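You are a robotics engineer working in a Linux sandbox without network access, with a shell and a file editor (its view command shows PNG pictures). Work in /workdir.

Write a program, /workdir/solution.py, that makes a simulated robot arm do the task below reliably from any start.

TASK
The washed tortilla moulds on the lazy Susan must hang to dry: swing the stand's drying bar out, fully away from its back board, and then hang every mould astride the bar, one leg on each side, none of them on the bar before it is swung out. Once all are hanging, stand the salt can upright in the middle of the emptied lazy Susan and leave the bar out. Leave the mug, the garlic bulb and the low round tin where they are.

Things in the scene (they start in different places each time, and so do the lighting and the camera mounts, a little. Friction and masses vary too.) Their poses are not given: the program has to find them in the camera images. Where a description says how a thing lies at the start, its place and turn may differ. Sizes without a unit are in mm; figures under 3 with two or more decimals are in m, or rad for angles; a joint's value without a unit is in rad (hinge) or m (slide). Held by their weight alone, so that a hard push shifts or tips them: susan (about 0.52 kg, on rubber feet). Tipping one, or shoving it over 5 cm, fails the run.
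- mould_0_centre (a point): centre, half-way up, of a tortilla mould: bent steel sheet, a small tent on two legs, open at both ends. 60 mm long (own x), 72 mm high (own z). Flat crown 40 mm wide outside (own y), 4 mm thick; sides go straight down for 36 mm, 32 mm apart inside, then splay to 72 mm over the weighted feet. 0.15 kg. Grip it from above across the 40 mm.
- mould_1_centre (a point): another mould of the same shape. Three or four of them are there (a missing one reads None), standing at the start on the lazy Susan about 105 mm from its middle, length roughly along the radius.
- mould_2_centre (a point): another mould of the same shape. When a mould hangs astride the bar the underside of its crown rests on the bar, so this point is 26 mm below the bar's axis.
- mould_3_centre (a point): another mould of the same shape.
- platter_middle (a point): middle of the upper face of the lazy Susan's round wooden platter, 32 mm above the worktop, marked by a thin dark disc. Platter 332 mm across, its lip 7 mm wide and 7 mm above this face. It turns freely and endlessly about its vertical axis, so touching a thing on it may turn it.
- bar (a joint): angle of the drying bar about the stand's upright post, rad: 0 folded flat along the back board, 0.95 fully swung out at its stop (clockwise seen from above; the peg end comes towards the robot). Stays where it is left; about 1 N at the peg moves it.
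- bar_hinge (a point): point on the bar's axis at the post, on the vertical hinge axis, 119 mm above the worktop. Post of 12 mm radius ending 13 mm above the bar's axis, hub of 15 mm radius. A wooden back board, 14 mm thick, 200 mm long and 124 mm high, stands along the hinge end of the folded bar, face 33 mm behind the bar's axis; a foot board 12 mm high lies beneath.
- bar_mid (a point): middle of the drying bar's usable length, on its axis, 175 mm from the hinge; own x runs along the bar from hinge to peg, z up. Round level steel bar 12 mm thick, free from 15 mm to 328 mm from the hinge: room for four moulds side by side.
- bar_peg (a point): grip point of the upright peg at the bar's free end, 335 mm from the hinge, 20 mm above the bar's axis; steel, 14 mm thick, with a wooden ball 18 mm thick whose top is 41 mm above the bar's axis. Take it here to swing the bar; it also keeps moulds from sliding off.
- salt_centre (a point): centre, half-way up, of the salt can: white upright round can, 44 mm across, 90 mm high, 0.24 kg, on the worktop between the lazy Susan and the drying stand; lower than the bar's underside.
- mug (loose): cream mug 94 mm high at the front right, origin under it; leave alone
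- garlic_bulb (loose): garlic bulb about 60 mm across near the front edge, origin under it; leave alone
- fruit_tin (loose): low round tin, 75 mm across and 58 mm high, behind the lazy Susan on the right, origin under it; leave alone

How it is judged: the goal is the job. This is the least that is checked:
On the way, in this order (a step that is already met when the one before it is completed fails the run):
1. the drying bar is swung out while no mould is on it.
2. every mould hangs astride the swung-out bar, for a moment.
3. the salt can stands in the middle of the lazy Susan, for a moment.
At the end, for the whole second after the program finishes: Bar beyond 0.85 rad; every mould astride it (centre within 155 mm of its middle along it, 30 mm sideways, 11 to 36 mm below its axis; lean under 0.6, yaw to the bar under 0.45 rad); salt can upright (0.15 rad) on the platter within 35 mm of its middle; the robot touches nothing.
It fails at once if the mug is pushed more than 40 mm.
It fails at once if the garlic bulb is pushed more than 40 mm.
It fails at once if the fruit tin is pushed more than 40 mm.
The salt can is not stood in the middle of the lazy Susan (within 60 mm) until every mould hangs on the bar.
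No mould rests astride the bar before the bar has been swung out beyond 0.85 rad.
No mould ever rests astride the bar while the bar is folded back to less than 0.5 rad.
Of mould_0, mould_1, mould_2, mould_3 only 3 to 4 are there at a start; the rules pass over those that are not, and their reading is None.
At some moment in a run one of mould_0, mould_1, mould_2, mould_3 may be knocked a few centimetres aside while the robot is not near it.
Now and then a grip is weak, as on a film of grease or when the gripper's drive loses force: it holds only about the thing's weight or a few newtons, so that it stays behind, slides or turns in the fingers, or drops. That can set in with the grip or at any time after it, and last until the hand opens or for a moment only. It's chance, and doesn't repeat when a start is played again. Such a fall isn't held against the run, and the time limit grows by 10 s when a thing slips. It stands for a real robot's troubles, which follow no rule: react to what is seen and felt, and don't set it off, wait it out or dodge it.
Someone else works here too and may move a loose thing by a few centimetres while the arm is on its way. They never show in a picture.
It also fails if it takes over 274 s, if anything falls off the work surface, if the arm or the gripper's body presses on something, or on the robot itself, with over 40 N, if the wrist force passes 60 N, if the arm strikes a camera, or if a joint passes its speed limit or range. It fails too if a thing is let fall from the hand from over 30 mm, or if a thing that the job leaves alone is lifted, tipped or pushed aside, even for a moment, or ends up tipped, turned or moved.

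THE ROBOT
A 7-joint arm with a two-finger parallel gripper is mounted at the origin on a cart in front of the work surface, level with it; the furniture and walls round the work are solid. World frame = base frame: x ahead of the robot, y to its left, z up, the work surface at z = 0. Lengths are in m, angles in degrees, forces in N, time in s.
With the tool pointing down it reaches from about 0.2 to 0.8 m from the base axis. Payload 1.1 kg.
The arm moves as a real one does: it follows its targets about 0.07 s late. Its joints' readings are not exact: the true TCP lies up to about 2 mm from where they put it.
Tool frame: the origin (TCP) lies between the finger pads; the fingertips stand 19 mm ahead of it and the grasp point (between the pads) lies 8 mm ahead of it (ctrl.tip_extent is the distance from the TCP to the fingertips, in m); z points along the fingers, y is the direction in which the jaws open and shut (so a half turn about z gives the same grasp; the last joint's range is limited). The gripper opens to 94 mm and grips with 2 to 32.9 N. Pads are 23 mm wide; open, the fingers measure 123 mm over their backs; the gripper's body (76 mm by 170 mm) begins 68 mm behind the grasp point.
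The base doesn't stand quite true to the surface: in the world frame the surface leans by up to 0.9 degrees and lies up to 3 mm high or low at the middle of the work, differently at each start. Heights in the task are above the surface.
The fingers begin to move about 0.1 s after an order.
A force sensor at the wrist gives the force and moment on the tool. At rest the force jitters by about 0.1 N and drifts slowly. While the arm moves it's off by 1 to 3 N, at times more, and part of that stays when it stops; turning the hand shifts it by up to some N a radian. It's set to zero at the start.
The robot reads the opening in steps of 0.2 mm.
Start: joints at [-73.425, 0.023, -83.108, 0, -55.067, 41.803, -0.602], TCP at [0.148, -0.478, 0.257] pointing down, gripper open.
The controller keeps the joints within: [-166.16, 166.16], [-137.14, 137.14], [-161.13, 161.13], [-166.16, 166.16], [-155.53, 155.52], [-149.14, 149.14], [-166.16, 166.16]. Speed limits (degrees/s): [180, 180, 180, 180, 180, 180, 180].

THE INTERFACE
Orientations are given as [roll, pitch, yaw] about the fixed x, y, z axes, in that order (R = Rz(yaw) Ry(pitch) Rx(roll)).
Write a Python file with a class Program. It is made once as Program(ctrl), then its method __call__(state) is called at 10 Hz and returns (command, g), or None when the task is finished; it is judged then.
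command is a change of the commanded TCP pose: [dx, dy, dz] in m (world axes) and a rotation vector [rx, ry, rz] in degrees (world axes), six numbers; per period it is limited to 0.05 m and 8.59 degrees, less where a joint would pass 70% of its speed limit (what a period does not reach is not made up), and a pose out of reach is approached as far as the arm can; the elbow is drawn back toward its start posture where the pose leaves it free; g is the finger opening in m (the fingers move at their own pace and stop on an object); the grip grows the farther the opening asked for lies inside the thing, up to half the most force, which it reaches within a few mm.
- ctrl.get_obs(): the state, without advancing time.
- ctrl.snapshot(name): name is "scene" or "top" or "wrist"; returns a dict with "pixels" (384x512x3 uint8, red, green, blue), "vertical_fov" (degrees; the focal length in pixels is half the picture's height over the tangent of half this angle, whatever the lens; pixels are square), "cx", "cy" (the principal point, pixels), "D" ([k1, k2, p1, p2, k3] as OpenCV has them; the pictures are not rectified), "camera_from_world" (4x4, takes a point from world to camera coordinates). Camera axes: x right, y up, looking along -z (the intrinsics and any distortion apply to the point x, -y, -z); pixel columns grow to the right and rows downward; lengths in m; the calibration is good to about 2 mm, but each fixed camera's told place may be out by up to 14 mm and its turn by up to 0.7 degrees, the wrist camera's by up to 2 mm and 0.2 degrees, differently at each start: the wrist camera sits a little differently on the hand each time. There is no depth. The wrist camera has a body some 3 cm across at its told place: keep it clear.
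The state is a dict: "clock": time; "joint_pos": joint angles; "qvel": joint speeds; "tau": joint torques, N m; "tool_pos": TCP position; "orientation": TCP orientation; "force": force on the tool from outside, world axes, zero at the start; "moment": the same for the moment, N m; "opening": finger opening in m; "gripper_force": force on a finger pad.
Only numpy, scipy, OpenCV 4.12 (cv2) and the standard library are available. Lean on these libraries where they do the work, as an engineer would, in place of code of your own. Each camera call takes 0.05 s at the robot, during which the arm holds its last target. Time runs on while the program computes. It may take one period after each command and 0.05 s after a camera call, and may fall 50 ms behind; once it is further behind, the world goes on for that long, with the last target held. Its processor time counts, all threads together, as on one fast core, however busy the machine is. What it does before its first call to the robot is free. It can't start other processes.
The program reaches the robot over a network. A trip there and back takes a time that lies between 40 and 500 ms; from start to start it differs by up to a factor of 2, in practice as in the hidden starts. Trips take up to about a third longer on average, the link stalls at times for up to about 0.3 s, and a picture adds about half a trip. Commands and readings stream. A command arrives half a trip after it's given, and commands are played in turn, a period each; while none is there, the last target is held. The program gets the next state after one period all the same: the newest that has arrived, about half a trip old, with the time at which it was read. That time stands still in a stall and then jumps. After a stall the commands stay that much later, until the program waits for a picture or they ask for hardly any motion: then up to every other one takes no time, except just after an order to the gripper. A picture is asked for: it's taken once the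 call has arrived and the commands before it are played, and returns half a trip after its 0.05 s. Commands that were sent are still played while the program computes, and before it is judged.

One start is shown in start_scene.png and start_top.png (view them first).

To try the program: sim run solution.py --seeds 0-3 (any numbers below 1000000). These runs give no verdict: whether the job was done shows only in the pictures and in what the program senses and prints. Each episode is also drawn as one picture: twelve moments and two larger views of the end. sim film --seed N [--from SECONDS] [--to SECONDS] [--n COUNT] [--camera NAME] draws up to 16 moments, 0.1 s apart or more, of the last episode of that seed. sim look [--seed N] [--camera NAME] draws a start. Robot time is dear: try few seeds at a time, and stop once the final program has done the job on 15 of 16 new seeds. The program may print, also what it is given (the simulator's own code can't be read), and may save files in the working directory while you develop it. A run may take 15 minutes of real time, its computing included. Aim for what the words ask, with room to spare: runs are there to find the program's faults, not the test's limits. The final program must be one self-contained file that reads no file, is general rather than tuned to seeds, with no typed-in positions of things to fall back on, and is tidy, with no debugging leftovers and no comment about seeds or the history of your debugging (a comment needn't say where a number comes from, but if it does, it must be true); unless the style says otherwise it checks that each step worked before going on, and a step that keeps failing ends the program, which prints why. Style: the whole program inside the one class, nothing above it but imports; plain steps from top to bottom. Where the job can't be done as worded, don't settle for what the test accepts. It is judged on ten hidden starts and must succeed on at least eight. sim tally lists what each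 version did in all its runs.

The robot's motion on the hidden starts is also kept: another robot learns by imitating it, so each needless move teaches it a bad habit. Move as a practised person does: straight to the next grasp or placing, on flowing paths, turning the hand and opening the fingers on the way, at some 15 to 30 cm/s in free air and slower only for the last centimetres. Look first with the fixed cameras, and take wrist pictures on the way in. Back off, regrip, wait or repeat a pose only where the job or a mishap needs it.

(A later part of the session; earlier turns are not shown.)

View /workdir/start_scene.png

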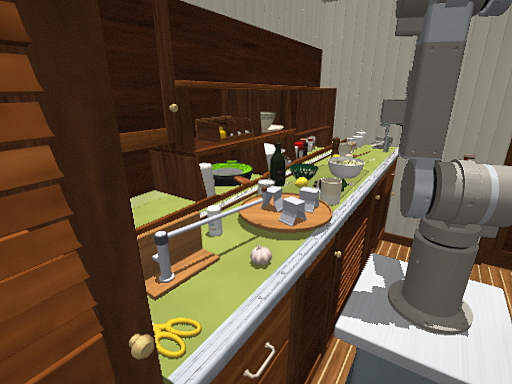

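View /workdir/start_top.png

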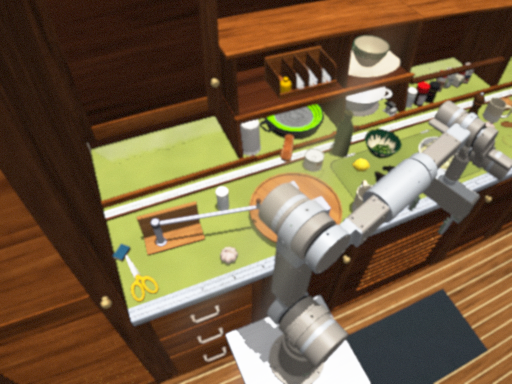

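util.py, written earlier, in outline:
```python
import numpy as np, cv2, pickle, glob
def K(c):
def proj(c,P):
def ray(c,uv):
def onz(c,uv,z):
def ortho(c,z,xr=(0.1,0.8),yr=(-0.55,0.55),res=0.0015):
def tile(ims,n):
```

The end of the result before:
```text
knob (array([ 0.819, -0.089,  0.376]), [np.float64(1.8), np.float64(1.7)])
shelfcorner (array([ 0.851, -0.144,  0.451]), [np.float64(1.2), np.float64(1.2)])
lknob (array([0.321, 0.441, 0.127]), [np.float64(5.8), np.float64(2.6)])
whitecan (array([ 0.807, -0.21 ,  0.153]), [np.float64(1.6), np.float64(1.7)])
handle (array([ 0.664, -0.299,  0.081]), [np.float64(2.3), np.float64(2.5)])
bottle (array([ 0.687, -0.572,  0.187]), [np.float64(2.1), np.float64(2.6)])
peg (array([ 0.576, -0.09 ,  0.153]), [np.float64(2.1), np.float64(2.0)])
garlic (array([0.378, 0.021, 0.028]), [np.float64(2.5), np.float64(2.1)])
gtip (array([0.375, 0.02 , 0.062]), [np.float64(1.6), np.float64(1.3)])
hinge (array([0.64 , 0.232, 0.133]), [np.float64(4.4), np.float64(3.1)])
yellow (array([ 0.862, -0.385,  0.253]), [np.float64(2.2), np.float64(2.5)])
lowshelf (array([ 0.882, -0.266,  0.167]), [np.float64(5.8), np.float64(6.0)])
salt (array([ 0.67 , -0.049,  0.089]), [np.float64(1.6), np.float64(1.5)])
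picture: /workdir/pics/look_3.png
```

```bash
cd /workdir; cat > survey.py <<'E'
import numpy as np, cv2, pickle, time
from scipy.spatial.transform import Rotation as Rot
class Program:
    def __init__(s, ctrl):
        s.c=ctrl; s.g=s.run(); s.log=[]; s.pics=[]
    def __call__(s, st):
        s.st=st; r=next(s.g,None)
        if r is not None: s.log.append((st,s.p.copy(),s.yaw))
        return r
    def snap(s,names):
        for n in names:
            d=s.c.snapshot(n); d['name']=n; d['st']=s.c.get_obs(); d['cmd']=s.p.copy(); s.pics.append(d)
    def move(s,p,yaw,g=0.09,mid=False):
        p0,y0=s.p.copy(),s.yaw
        n=int(max(np.linalg.norm(p-p0)/0.02,abs(yaw-y0)/5,4))
        for i in range(1,n+1):
            a=(1-np.cos(np.pi*i/n))/2
            q=p0+(p-p0)*a; y=y0+(yaw-y0)*a
            cmd=np.r_[q-s.p,0,0,y-s.yaw]; s.p=q; s.yaw=y
            yield cmd,g
            if mid and i==n-3: s.snap(['wrist'])
    def run(s):
        s.p=s.st['tool_pos'].copy(); s.yaw=s.st['orientation'][2]
        s.snap(['scene','top'])
        for p,y in [((.40,-.22,.27),150),((.48,-.22,.20),180),((.55,-.02,.24),180),((.55,.2,.24),180),((.45,.05,.24),215),((.45,-.2,.24),260),((.45,-.2,.24),90)]:
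            yield from s.move(np.array(p),y,0.07,True)
            for _ in range(3): yield np.zeros(6),0.07
            s.snap(['wrist','top','scene'])
            print(s.p,s.st['tool_pos'].round(4),s.st['orientation'].round(1),s.st['joint_pos'].round(0),s.st['force'].round(1))
        f='data/s_%d.pkl'%int(time.time()*1000); pickle.dump((s.pics,s.log),open(f,'wb')); print(f)
E
sim run survey.py --seeds 2-4
```

```text
seed 2: ran (18.2 s)
  peaks (forces smoothed over 0.04 s; joint_speed as a share of its limit): {'wrist_N': 2.19, 'joint_speed': 0.55}
  printed:
    [ 0.4  -0.22  0.27] [ 0.4002 -0.2198  0.2706] [180.   -0.  150.1] [-29.  -7. -88.   0. -58.  41.   0.] [ 0.1 -0.1 -0.1]
    [ 0.48 -0.22  0.2 ] [ 0.4795 -0.2208  0.2006] [ 1.799e+02 -1.000e-01  1.799e+02] [-25.   5. -85.   0. -52.  39. -25.] [ 0.2 -0.1  0. ]
    [ 0.55 -0.02  0.24] [ 0.5499 -0.0199  0.241 ] [ 180.    -0.  -179.9] [ -3.   8. -77.   0. -52.  43.  -3.] [-0.2  0.3  0.2]
    [0.55 0.2  0.24] [0.5498 0.2005 0.2404] [-180.    -0.  -179.9] [ 20.  14. -71.   0. -49.  46.  19.] [-0.1 -0.   0.2]
    [0.45 0.05 0.24] [0.4516 0.0509 0.2411] [-1.800e+02  1.000e-01 -1.449e+02] [  6.  -7. -92.   0. -57.  38. -29.] [-0.2 -0.1 -0.3]
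    [ 0.45 -0.2   0.24] [ 0.4489 -0.1999  0.2409] [ 180.   -0. -100.] [ -25.   -1.  -86.   -0.  -55.   40. -105.] [-0.3  0.1 -0. ]
    [ 0.45 -0.2   0.24] [ 0.45   -0.2004  0.2408] [-180.    0.   90.] [-25.  -1. -86.  -0. -55.  40.  65.] [ 0.1 -0.3  0.2]
    data/s_1799217905239.pkl
seed 3: ran (17.99 s)
  peaks (forces smoothed over 0.04 s; joint_speed as a share of its limit): {'wrist_N': 2.19, 'joint_speed': 0.55}; upsets: ['salt was moved 25 mm at 4.8 s']
  printed:
    [ 0.4  -0.22  0.27] [ 0.4002 -0.2198  0.2707] [180.   -0.  150.1] [-29.  -7. -88.   0. -58.  41.   0.] [-0.4 -0.3 -0.6]
    [ 0.48 -0.22  0.2 ] [ 0.4795 -0.2207  0.2005] [ 1.799e+02 -1.000e-01  1.799e+02] [-25.   5. -85.   0. -52.  39. -25.] [-0.2 -0.1 -0.3]
    [ 0.55 -0.02  0.24] [ 0.5499 -0.0198  0.2411] [ 180.     0.  -179.9] [ -3.   8. -77.   0. -52.  43.  -3.] [-0.1 -0.3 -0.4]
    [0.55 0.2  0.24] [0.5497 0.2006 0.2404] [-180.    -0.  -179.9] [ 20.  14. -71.   0. -49.  46.  19.] [-0.3 -0.3 -0.7]
    [0.45 0.05 0.24] [0.4516 0.0509 0.2411] [-1.800e+02  1.000e-01 -1.449e+02] [  6.  -7. -92.   0. -57.  38. -29.] [-0.5 -0.1 -0.1]
    [ 0.45 -0.2   0.24] [ 0.4488 -0.1999  0.2409] [ 180.   -0. -100.] [ -25.   -1.  -86.   -0.  -55.   40. -105.] [-0.1 -0.4 -0.4]
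    [ 0.45 -0.2   0.24] [ 0.45   -0.2005  0.2408] [-180.    0.   90.] [-25.  -1. -86.  -0. -55.  40.  65.] [ 0.  -0.5 -0.3]
    data/s_1799217897039.pkl
seed 4: ran (17.77 s)
  peaks (forces smoothed over 0.04 s; joint_speed as a share of its limit): {'wrist_N': 2.19, 'joint_speed': 0.55}
  printed:
    [ 0.4  -0.22  0.27] [ 0.4002 -0.2198  0.2707] [180.   -0.  150.1] [-29.  -7. -88.   0. -58.  41.   0.] [ 0.5 -0.   0.2]
    [ 0.48 -0.22  0.2 ] [ 0.4795 -0.2208  0.2002] [ 1.799e+02 -1.000e-01  1.799e+02] [-25.   6. -85.   0. -52.  39. -25.] [0.8 0.  0.1]
    [ 0.55 -0.02  0.24] [ 0.5499 -0.0198  0.2412] [ 180.     0.  -179.9] [ -3.   8. -77.   0. -52.  43.  -3.] [ 1.  -0.1 -0.2]
    [0.55 0.2  0.24] [0.5498 0.2006 0.2404] [-180.    -0.  -179.9] [ 20.  14. -71.   0. -49.  46.  19.] [ 1.2 -0.1 -0.4]
    [0.45 0.05 0.24] [0.4516 0.0509 0.2411] [-1.800e+02  1.000e-01 -1.449e+02] [  6.  -7. -92.   0. -57.  38. -29.] [1.8 0.  0.5]
    [ 0.45 -0.2   0.24] [ 0.4489 -0.1997  0.2409] [ 180.    0. -100.] [ -25.   -1.  -86.    0.  -55.   40. -105.] [ 1.8  0.9 -0.2]
    [ 0.45 -0.2   0.24] [ 0.4501 -0.2003  0.2408] [180.  -0.  90.] [-25.  -1. -86.   0. -55.  40.  65.] [0.  0.3 0.4]
    data/s_1799217904573.pkl
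seed 2 drawn, picture: /workdir/pics/film_15_2.png
seed 3 drawn, picture: /workdir/pics/film_15_3.png
seed 4 drawn, picture: /workdir/pics/film_15_4.png
3 run
```

```bash
cd /workdir; python3 -c "
from util import *
for k,f in enumerate(sorted(glob.glob('data/s_*'))):
    pics,log=pickle.load(open(f,'rb'))
    w=[p for p in pics if p['name']=='wrist']
    cv2.imwrite('a%d.png'%k,tile([p['pixels'][:,:,::-1] for p in w],4))
    cv2.imwrite('b%d.png'%k,tile([p['pixels'][:,:,::-1] for p in pics if p['name']!='wrist'],4))
np.set_printoptions(precision=4,suppress=True)
for st,p,y in log[:60]: print(round(st['clock'],2),p,st['tool_pos']-p,st['force'].round(1),st['opening'])
"
```

View /workdir/a0.png

View /workdir/b0.png

```text
0.0 [ 0.1495 -0.4753  0.2568] [-0.0019 -0.002  -0.0001] [0. 0. 0.] 0.09405
0.38 [ 0.1552 -0.4695  0.2571] [-0.0076 -0.0078 -0.0004] [-0.1 -0.1  0.1] 0.09405
0.48 [ 0.1645 -0.46    0.2576] [-0.0169 -0.0172 -0.0006] [-0.2 -0.1 -0.2] 0.09246599999999999
0.58 [ 0.1771 -0.4472  0.2582] [-0.0256 -0.0286  0.002 ] [ 0.4 -0.4  0.6] 0.077022
0.68 [ 0.1927 -0.4313  0.2591] [-0.0328 -0.0362  0.0024] [ 0.3 -0.2  0.6] 0.070884
0.78 [ 0.2107 -0.413   0.26  ] [-0.0391 -0.0415  0.0009] [-0.9 -1.   0.7] 0.070092
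0.88 [ 0.2306 -0.3926  0.2611] [-0.0444 -0.0469  0.0005] [ 1.4 -0.9  1.1] 0.070092
0.98 [ 0.2519 -0.371   0.2622] [-0.0486 -0.0513  0.0004] [-0.8  0.1  2. ] 0.070092
1.08 [ 0.2738 -0.3486  0.2633] [-0.0513 -0.0541  0.0004] [ 0.3 -1.6 -0.4] 0.070092
1.18 [ 0.2957 -0.3263  0.2645] [-0.0524 -0.0553  0.0004] [-1.7 -1.6 -0.9] 0.070092
1.28 [ 0.317  -0.3046  0.2656] [-0.052  -0.0549  0.0005] [ 0.1 -2.4 -0.3] 0.070092
1.38 [ 0.3369 -0.2843  0.2667] [-0.0499 -0.0529  0.0006] [ 0.1 -1.  -2.3] 0.070092
1.48 [ 0.3549 -0.266   0.2676] [-0.0461 -0.0494  0.0008] [ 1.4 -0.4 -2.2] 0.070092
1.58 [ 0.3705 -0.2501  0.2684] [-0.0414 -0.0439  0.0001] [0.1 1.8 0. ] 0.070092
1.68 [ 0.3831 -0.2372  0.2691] [-0.0368 -0.036  -0.0003] [ 0.2 -0.2 -1. ] 0.070092
1.78 [ 0.3924 -0.2278  0.2696] [-0.0308 -0.0276  0.0003] [ 0.3  0.5 -0.9] 0.070092
2.05 [ 0.3981 -0.222   0.2699] [-0.0163 -0.0136  0.0007] [ 0.3 -0.  -0.1] 0.070092
2.15 [ 0.4  -0.22  0.27] [-0.0131 -0.0119  0.0008] [-0.6 -0.5 -0.3] 0.070092
2.25 [ 0.4  -0.22  0.27] [-0.0048 -0.0047  0.0009] [-0.8 -0.1  0.3] 0.070092
2.35 [ 0.4  -0.22  0.27] [-0.0007 -0.0006  0.0007] [0.2 0.6 0.1] 0.070092
2.45 [ 0.4  -0.22  0.27] [0.0002 0.0002 0.0006] [ 0.2 -0.1  0.1] 0.070092
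2.55 [ 0.4054 -0.22    0.2653] [-0.0052  0.0002  0.0053] [ 0.1 -0.1 -0.1] 0.070092
3.12 [ 0.42   -0.22    0.2525] [-0.0197  0.0001  0.0182] [ 0.1 -0.  -0.1] 0.070092
3.23 [ 0.44  -0.22   0.235] [-0.0374 -0.0009  0.0341] [ 0.  -0.7  0.3] 0.070092
3.33 [ 0.46   -0.22    0.2175] [-0.0469 -0.0017  0.0431] [ 0.3 -1.1  0.4] 0.070092
3.58 [ 0.4746 -0.22    0.2047] [-0.0357 -0.0009  0.0285] [ 0.  -0.2  0.3] 0.070092
3.68 [ 0.48 -0.22  0.2 ] [-0.0289 -0.0018  0.0289] [-1.  -2.3  2.5] 0.070092
3.78 [ 0.48 -0.22  0.2 ] [-0.0118 -0.0017  0.013 ] [-1.2  1.5  0.7] 0.070092
3.88 [ 0.48 -0.22  0.2 ] [-0.0032 -0.0009  0.0021] [-0.1  1.   0.1] 0.070092
3.98 [ 0.48 -0.22  0.2 ] [-0.0008 -0.0008  0.0003] [0.2 0.6 0.1] 0.070092
4.08 [ 0.4817 -0.2151  0.201 ] [-0.0022 -0.0057 -0.0004] [ 0.2 -0.1  0. ] 0.070092
4.66 [ 0.4867 -0.2009  0.2038] [-0.0066 -0.0195 -0.0033] [0.3 0.1 0.5] 0.070092
4.76 [ 0.4944 -0.1788  0.2082] [-0.0132 -0.0391 -0.0077] [0.4 0.1 0.2] 0.070092
4.86 [ 0.5042 -0.1509  0.2138] [-0.0187 -0.0573 -0.0126] [ 0.6 -0.4 -1.2] 0.070092
4.96 [ 0.515 -0.12   0.22 ] [-0.0216 -0.0698 -0.0147] [-1.3 -0.6 -1.1] 0.070092
5.06 [ 0.5258 -0.0891  0.2262] [-0.0231 -0.0752 -0.0153] [-0.6 -0.7 -1. ] 0.070092
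5.16 [ 0.5356 -0.0612  0.2318] [-0.0223 -0.0731 -0.0136] [-0.6 -1.  -0.5] 0.070092
5.26 [ 0.5433 -0.0391  0.2362] [-0.019  -0.064  -0.0085] [1.2 0.6 1.3] 0.070092
5.53 [ 0.5483 -0.0249  0.239 ] [-0.0106 -0.0347 -0.0031] [-0.6  0.6  0.1] 0.070092
5.62 [ 0.55 -0.02  0.24] [-0.0102 -0.03   -0.0035] [-0.6 -0.3  0.3] 0.070092
5.72 [ 0.55 -0.02  0.24] [-0.0045 -0.0122 -0.0006] [ 0.8 -0.1  0.9] 0.070092
5.83 [ 0.55 -0.02  0.24] [-0.0007 -0.0021  0.001 ] [0.1 0.6 0.2] 0.070092
5.92 [ 0.55 -0.02  0.24] [-0.0001  0.0002  0.001 ] [-0.5  0.1  0.2] 0.070092
6.03 [ 0.55   -0.0155  0.24  ] [-0.0001 -0.0043  0.001 ] [-0.2  0.3  0.2] 0.070092
6.61 [ 0.55   -0.0025  0.24  ] [ 0.0001 -0.0173  0.0011] [ 0.   0.1 -0.1] 0.070092
6.71 [0.55  0.018 0.24 ] [ 0.0002 -0.0369  0.0011] [ 0.8 -0.3 -0.6] 0.070092
6.81 [0.55   0.0443 0.24  ] [ 0.0004 -0.0545  0.0011] [1.9 0.3 1. ] 0.070092
6.91 [0.55   0.0743 0.24  ] [ 0.0004 -0.0668  0.0011] [-0.9  0.1  1.4] 0.070092
7.01 [0.55   0.1057 0.24  ] [-0.0002 -0.074   0.0003] [ 0.7 -0.2 -0.1] 0.070092
7.11 [0.55   0.1357 0.24  ] [-0.     -0.0755  0.0001] [1.3 0.5 1.4] 0.070092
7.21 [0.55  0.162 0.24 ] [ 0.0001 -0.0709  0.0002] [0.8 0.6 0.5] 0.070092
7.31 [0.55   0.1825 0.24  ] [ 0.0001 -0.0605  0.0002] [ 0.  -0.1  0.5] 0.070092
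7.58 [0.55   0.1955 0.24  ] [-0.0003 -0.0325 -0.0005] [-0.3  0.3 -0. ] 0.070092
7.67 [0.55 0.2  0.24] [-0.0002 -0.0282  0.0008] [ 0.7 -1.4  0.5] 0.070092
7.78 [0.55 0.2  0.24] [ 0.0006 -0.0107  0.0013] [-0.9  1.5 -0.7] 0.070092
7.88 [0.55 0.2  0.24] [ 0.0001 -0.0013  0.0006] [-0.4 -0.1  0.1] 0.070092
7.97 [0.55 0.2  0.24] [-0.0002  0.0006  0.0004] [-0.1 -0.2  0.2] 0.070092
8.07 [0.547  0.1955 0.24  ] [0.0028 0.0051 0.0004] [-0.1 -0.   0.2] 0.070092
8.65 [0.5383 0.1825 0.24  ] [0.0115 0.0181 0.0004] [ 0.1 -0.1  0. ] 0.070092
8.75 [0.525  0.1625 0.24  ] [0.0244 0.0376 0.0009] [ 0.6  0.3 -0.6] 0.070092
```

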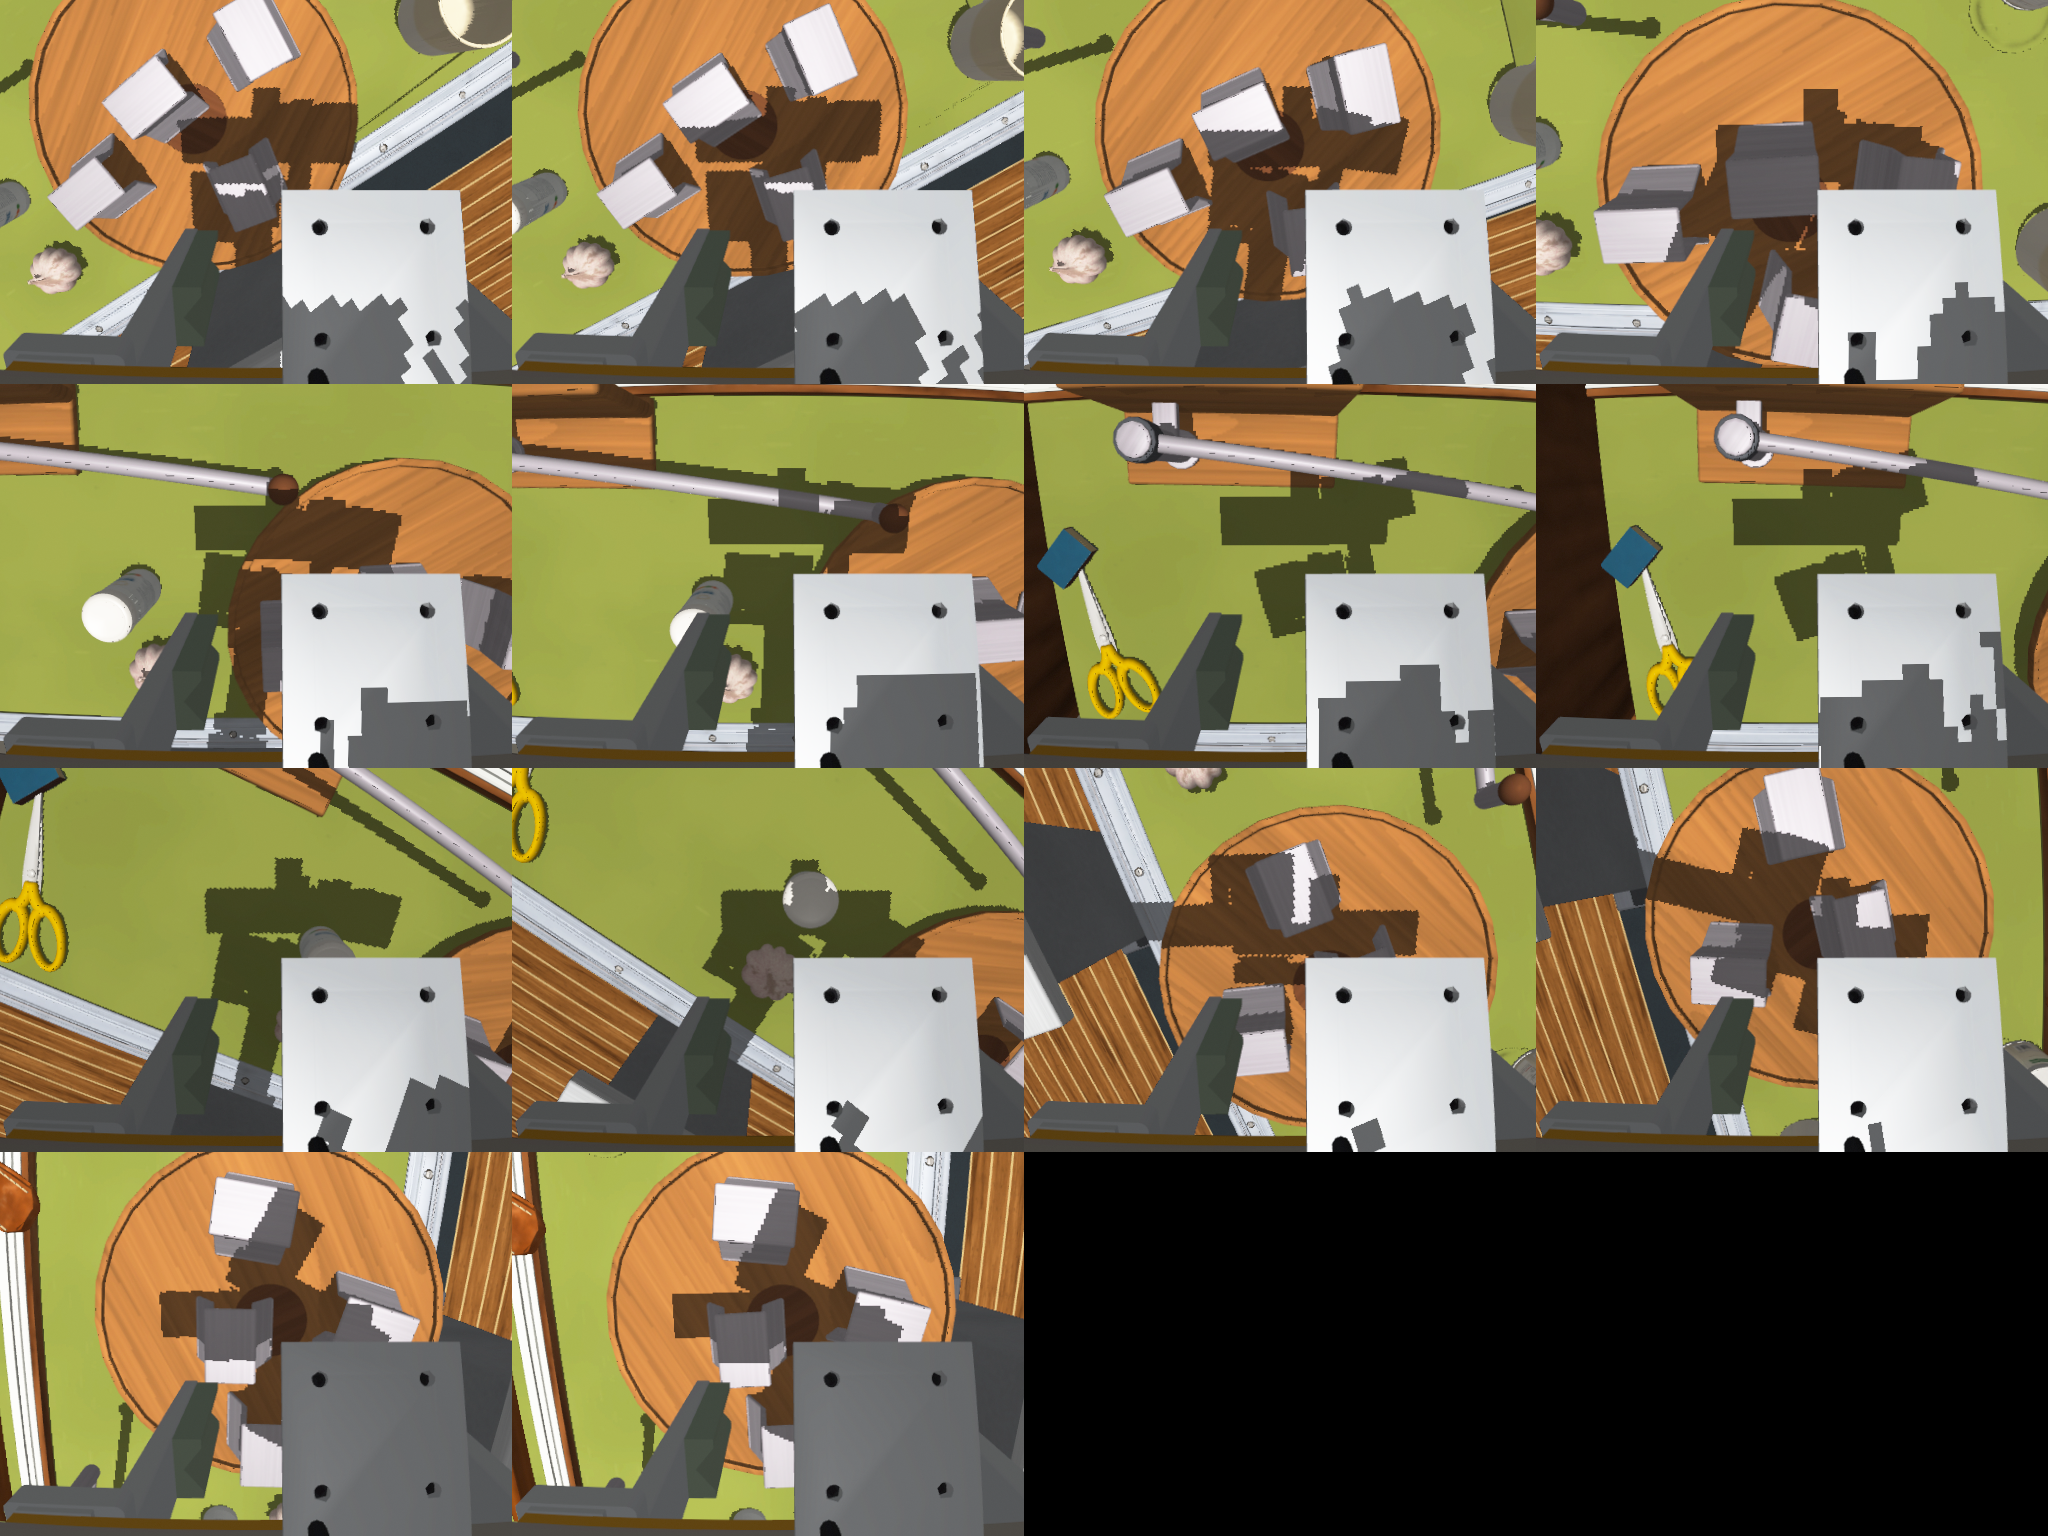

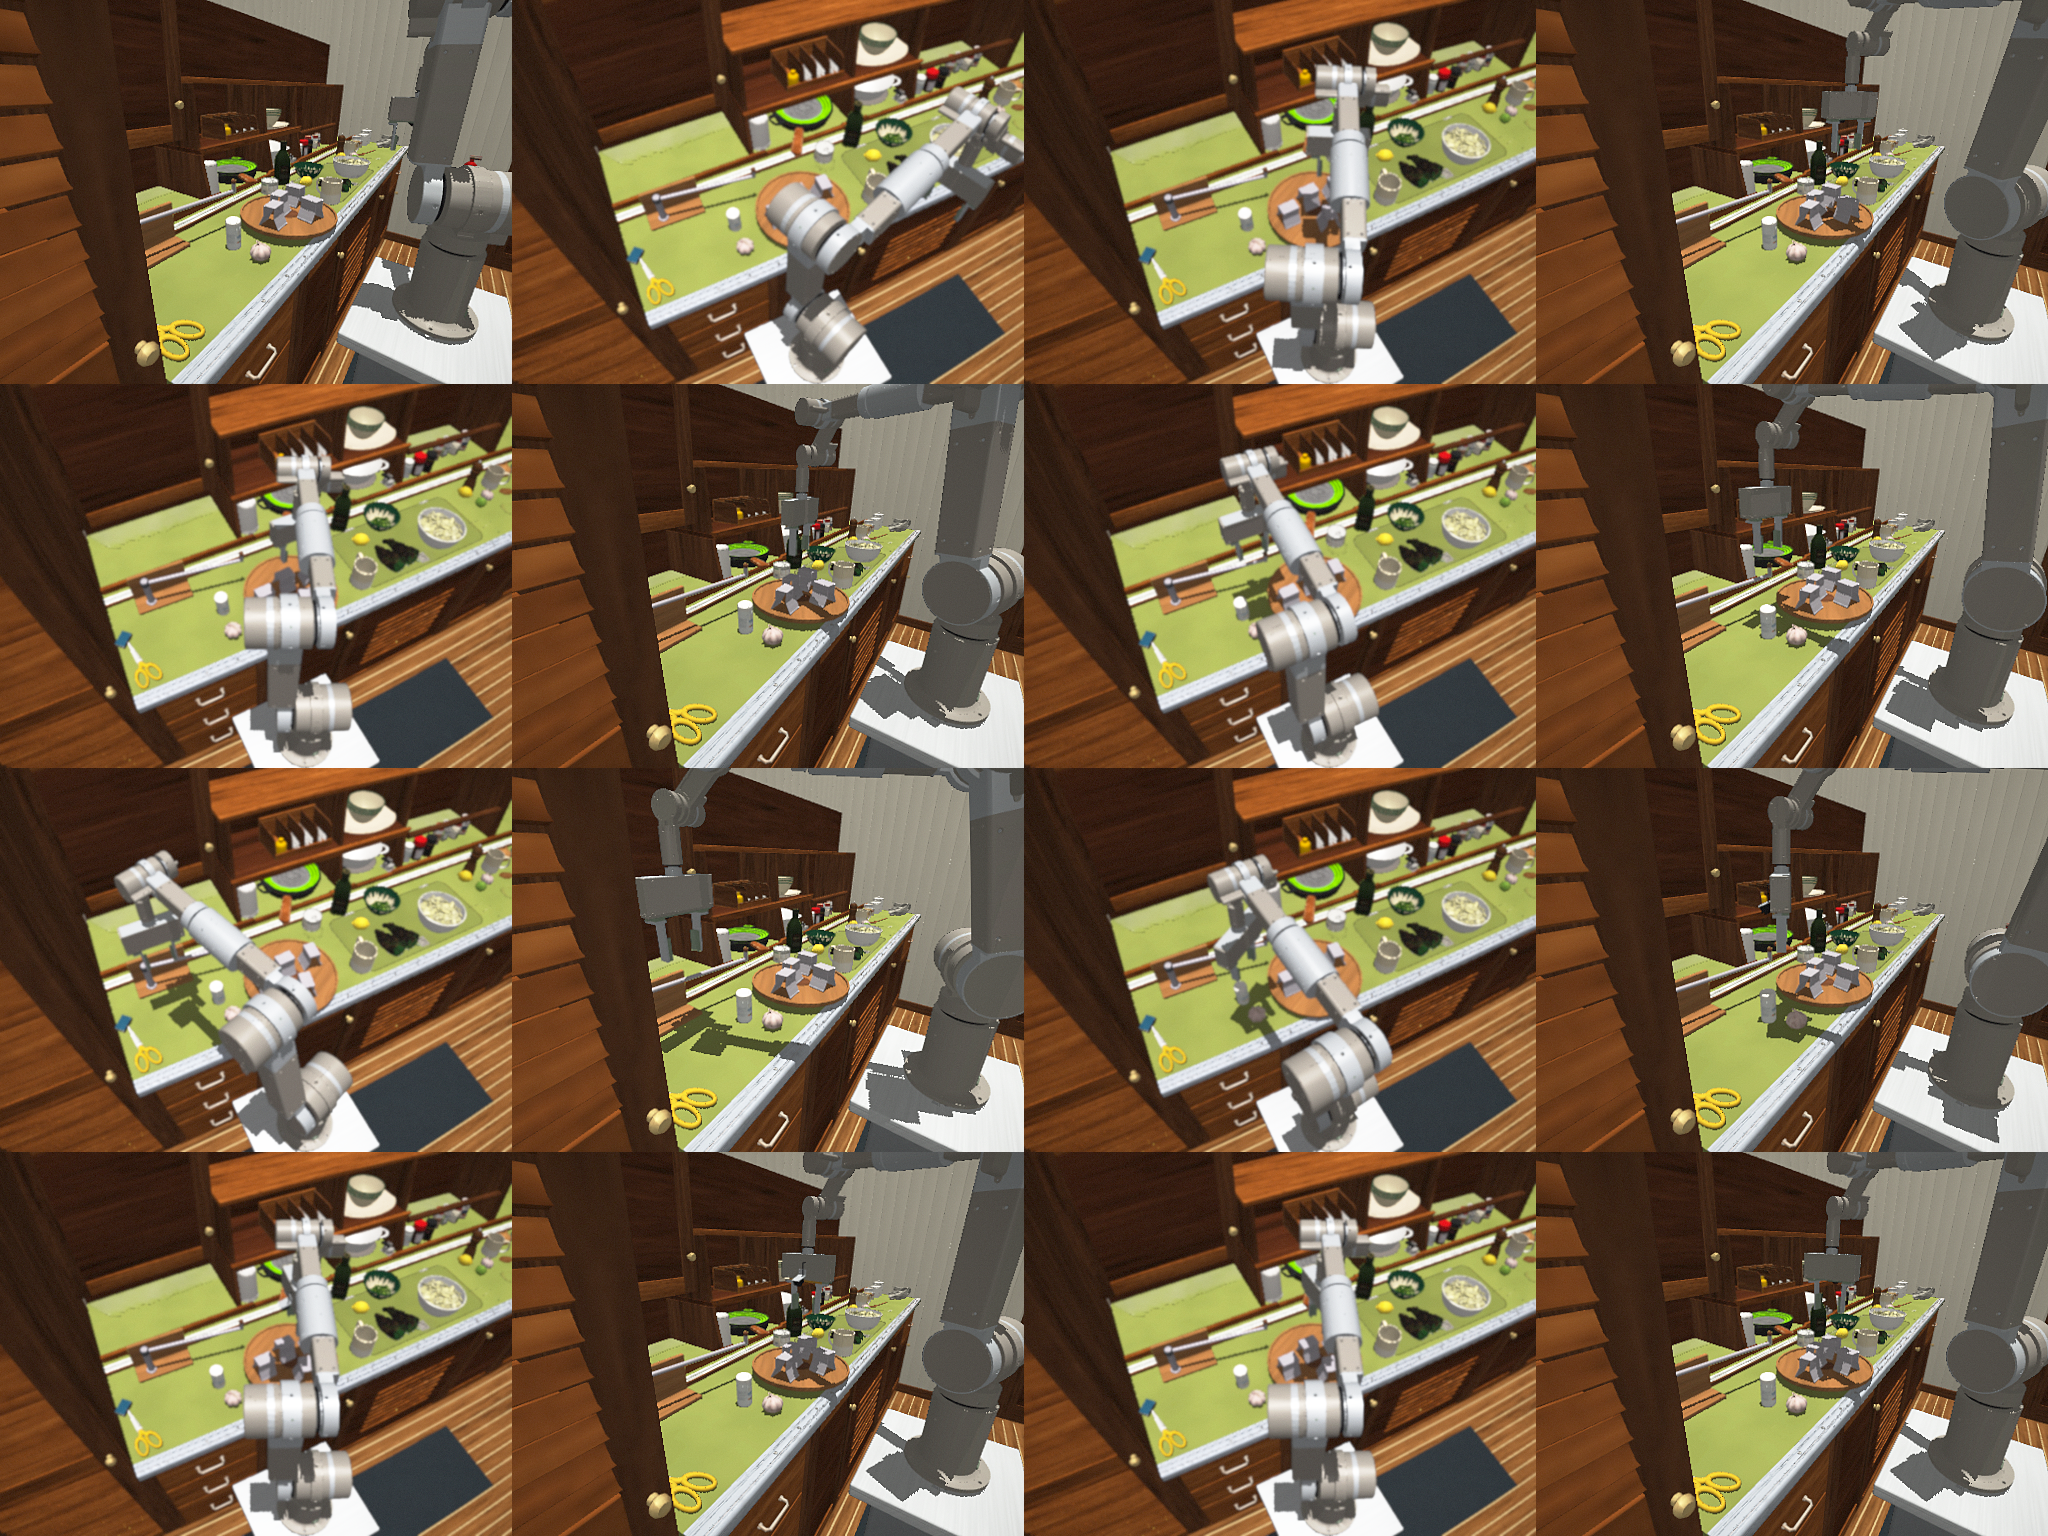

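```bash
cd /workdir; cat > t1.py <<'E'
from util import *
def lab(c):
    p=c['pixels'].astype(np.float32)+3
    r,g,b=p[...,0],p[...,1],p[...,2]
    y=1-b/np.maximum(r,g)
    out=np.zeros(p.shape,np.uint8)
    out[y<0.3]=(255,255,255)
    out[(y>=0.3)&(g<0.82*r)]=(0,100,220)
    out[(y>=0.3)&(g>=0.82*r)]=(0,140,0)
    return out
ds=[pickle.load(open(f,'rb')) for f in sorted(glob.glob('data/p_*'))]
cv2.imwrite('a.png',tile([cv2.resize(lab(d[n])[120:320,100:380],None,fx=1.5,fy=1.5) for d in ds for n in ['top','scene']],4))
cv2.imwrite('b.png',tile([d['wrist']['pixels'][:,:,::-1] for d in ds],4))
ims=[]
for f in sorted(glob.glob('data/s_*')):
    pics,log=pickle.load(open(f,'rb'))
    w=[p for p in pics if p['name']=='wrist']
    ims.append([ortho(w[7],z,(0.55,0.75),(0.0,0.42),0.0005) for z in (0.012,0.128)])
cv2.imwrite('c.png',tile(sum(ims,[]),2))
E
python3 t1.py
```

View /workdir/a.png

View /workdir/b.png

View /workdir/c.png

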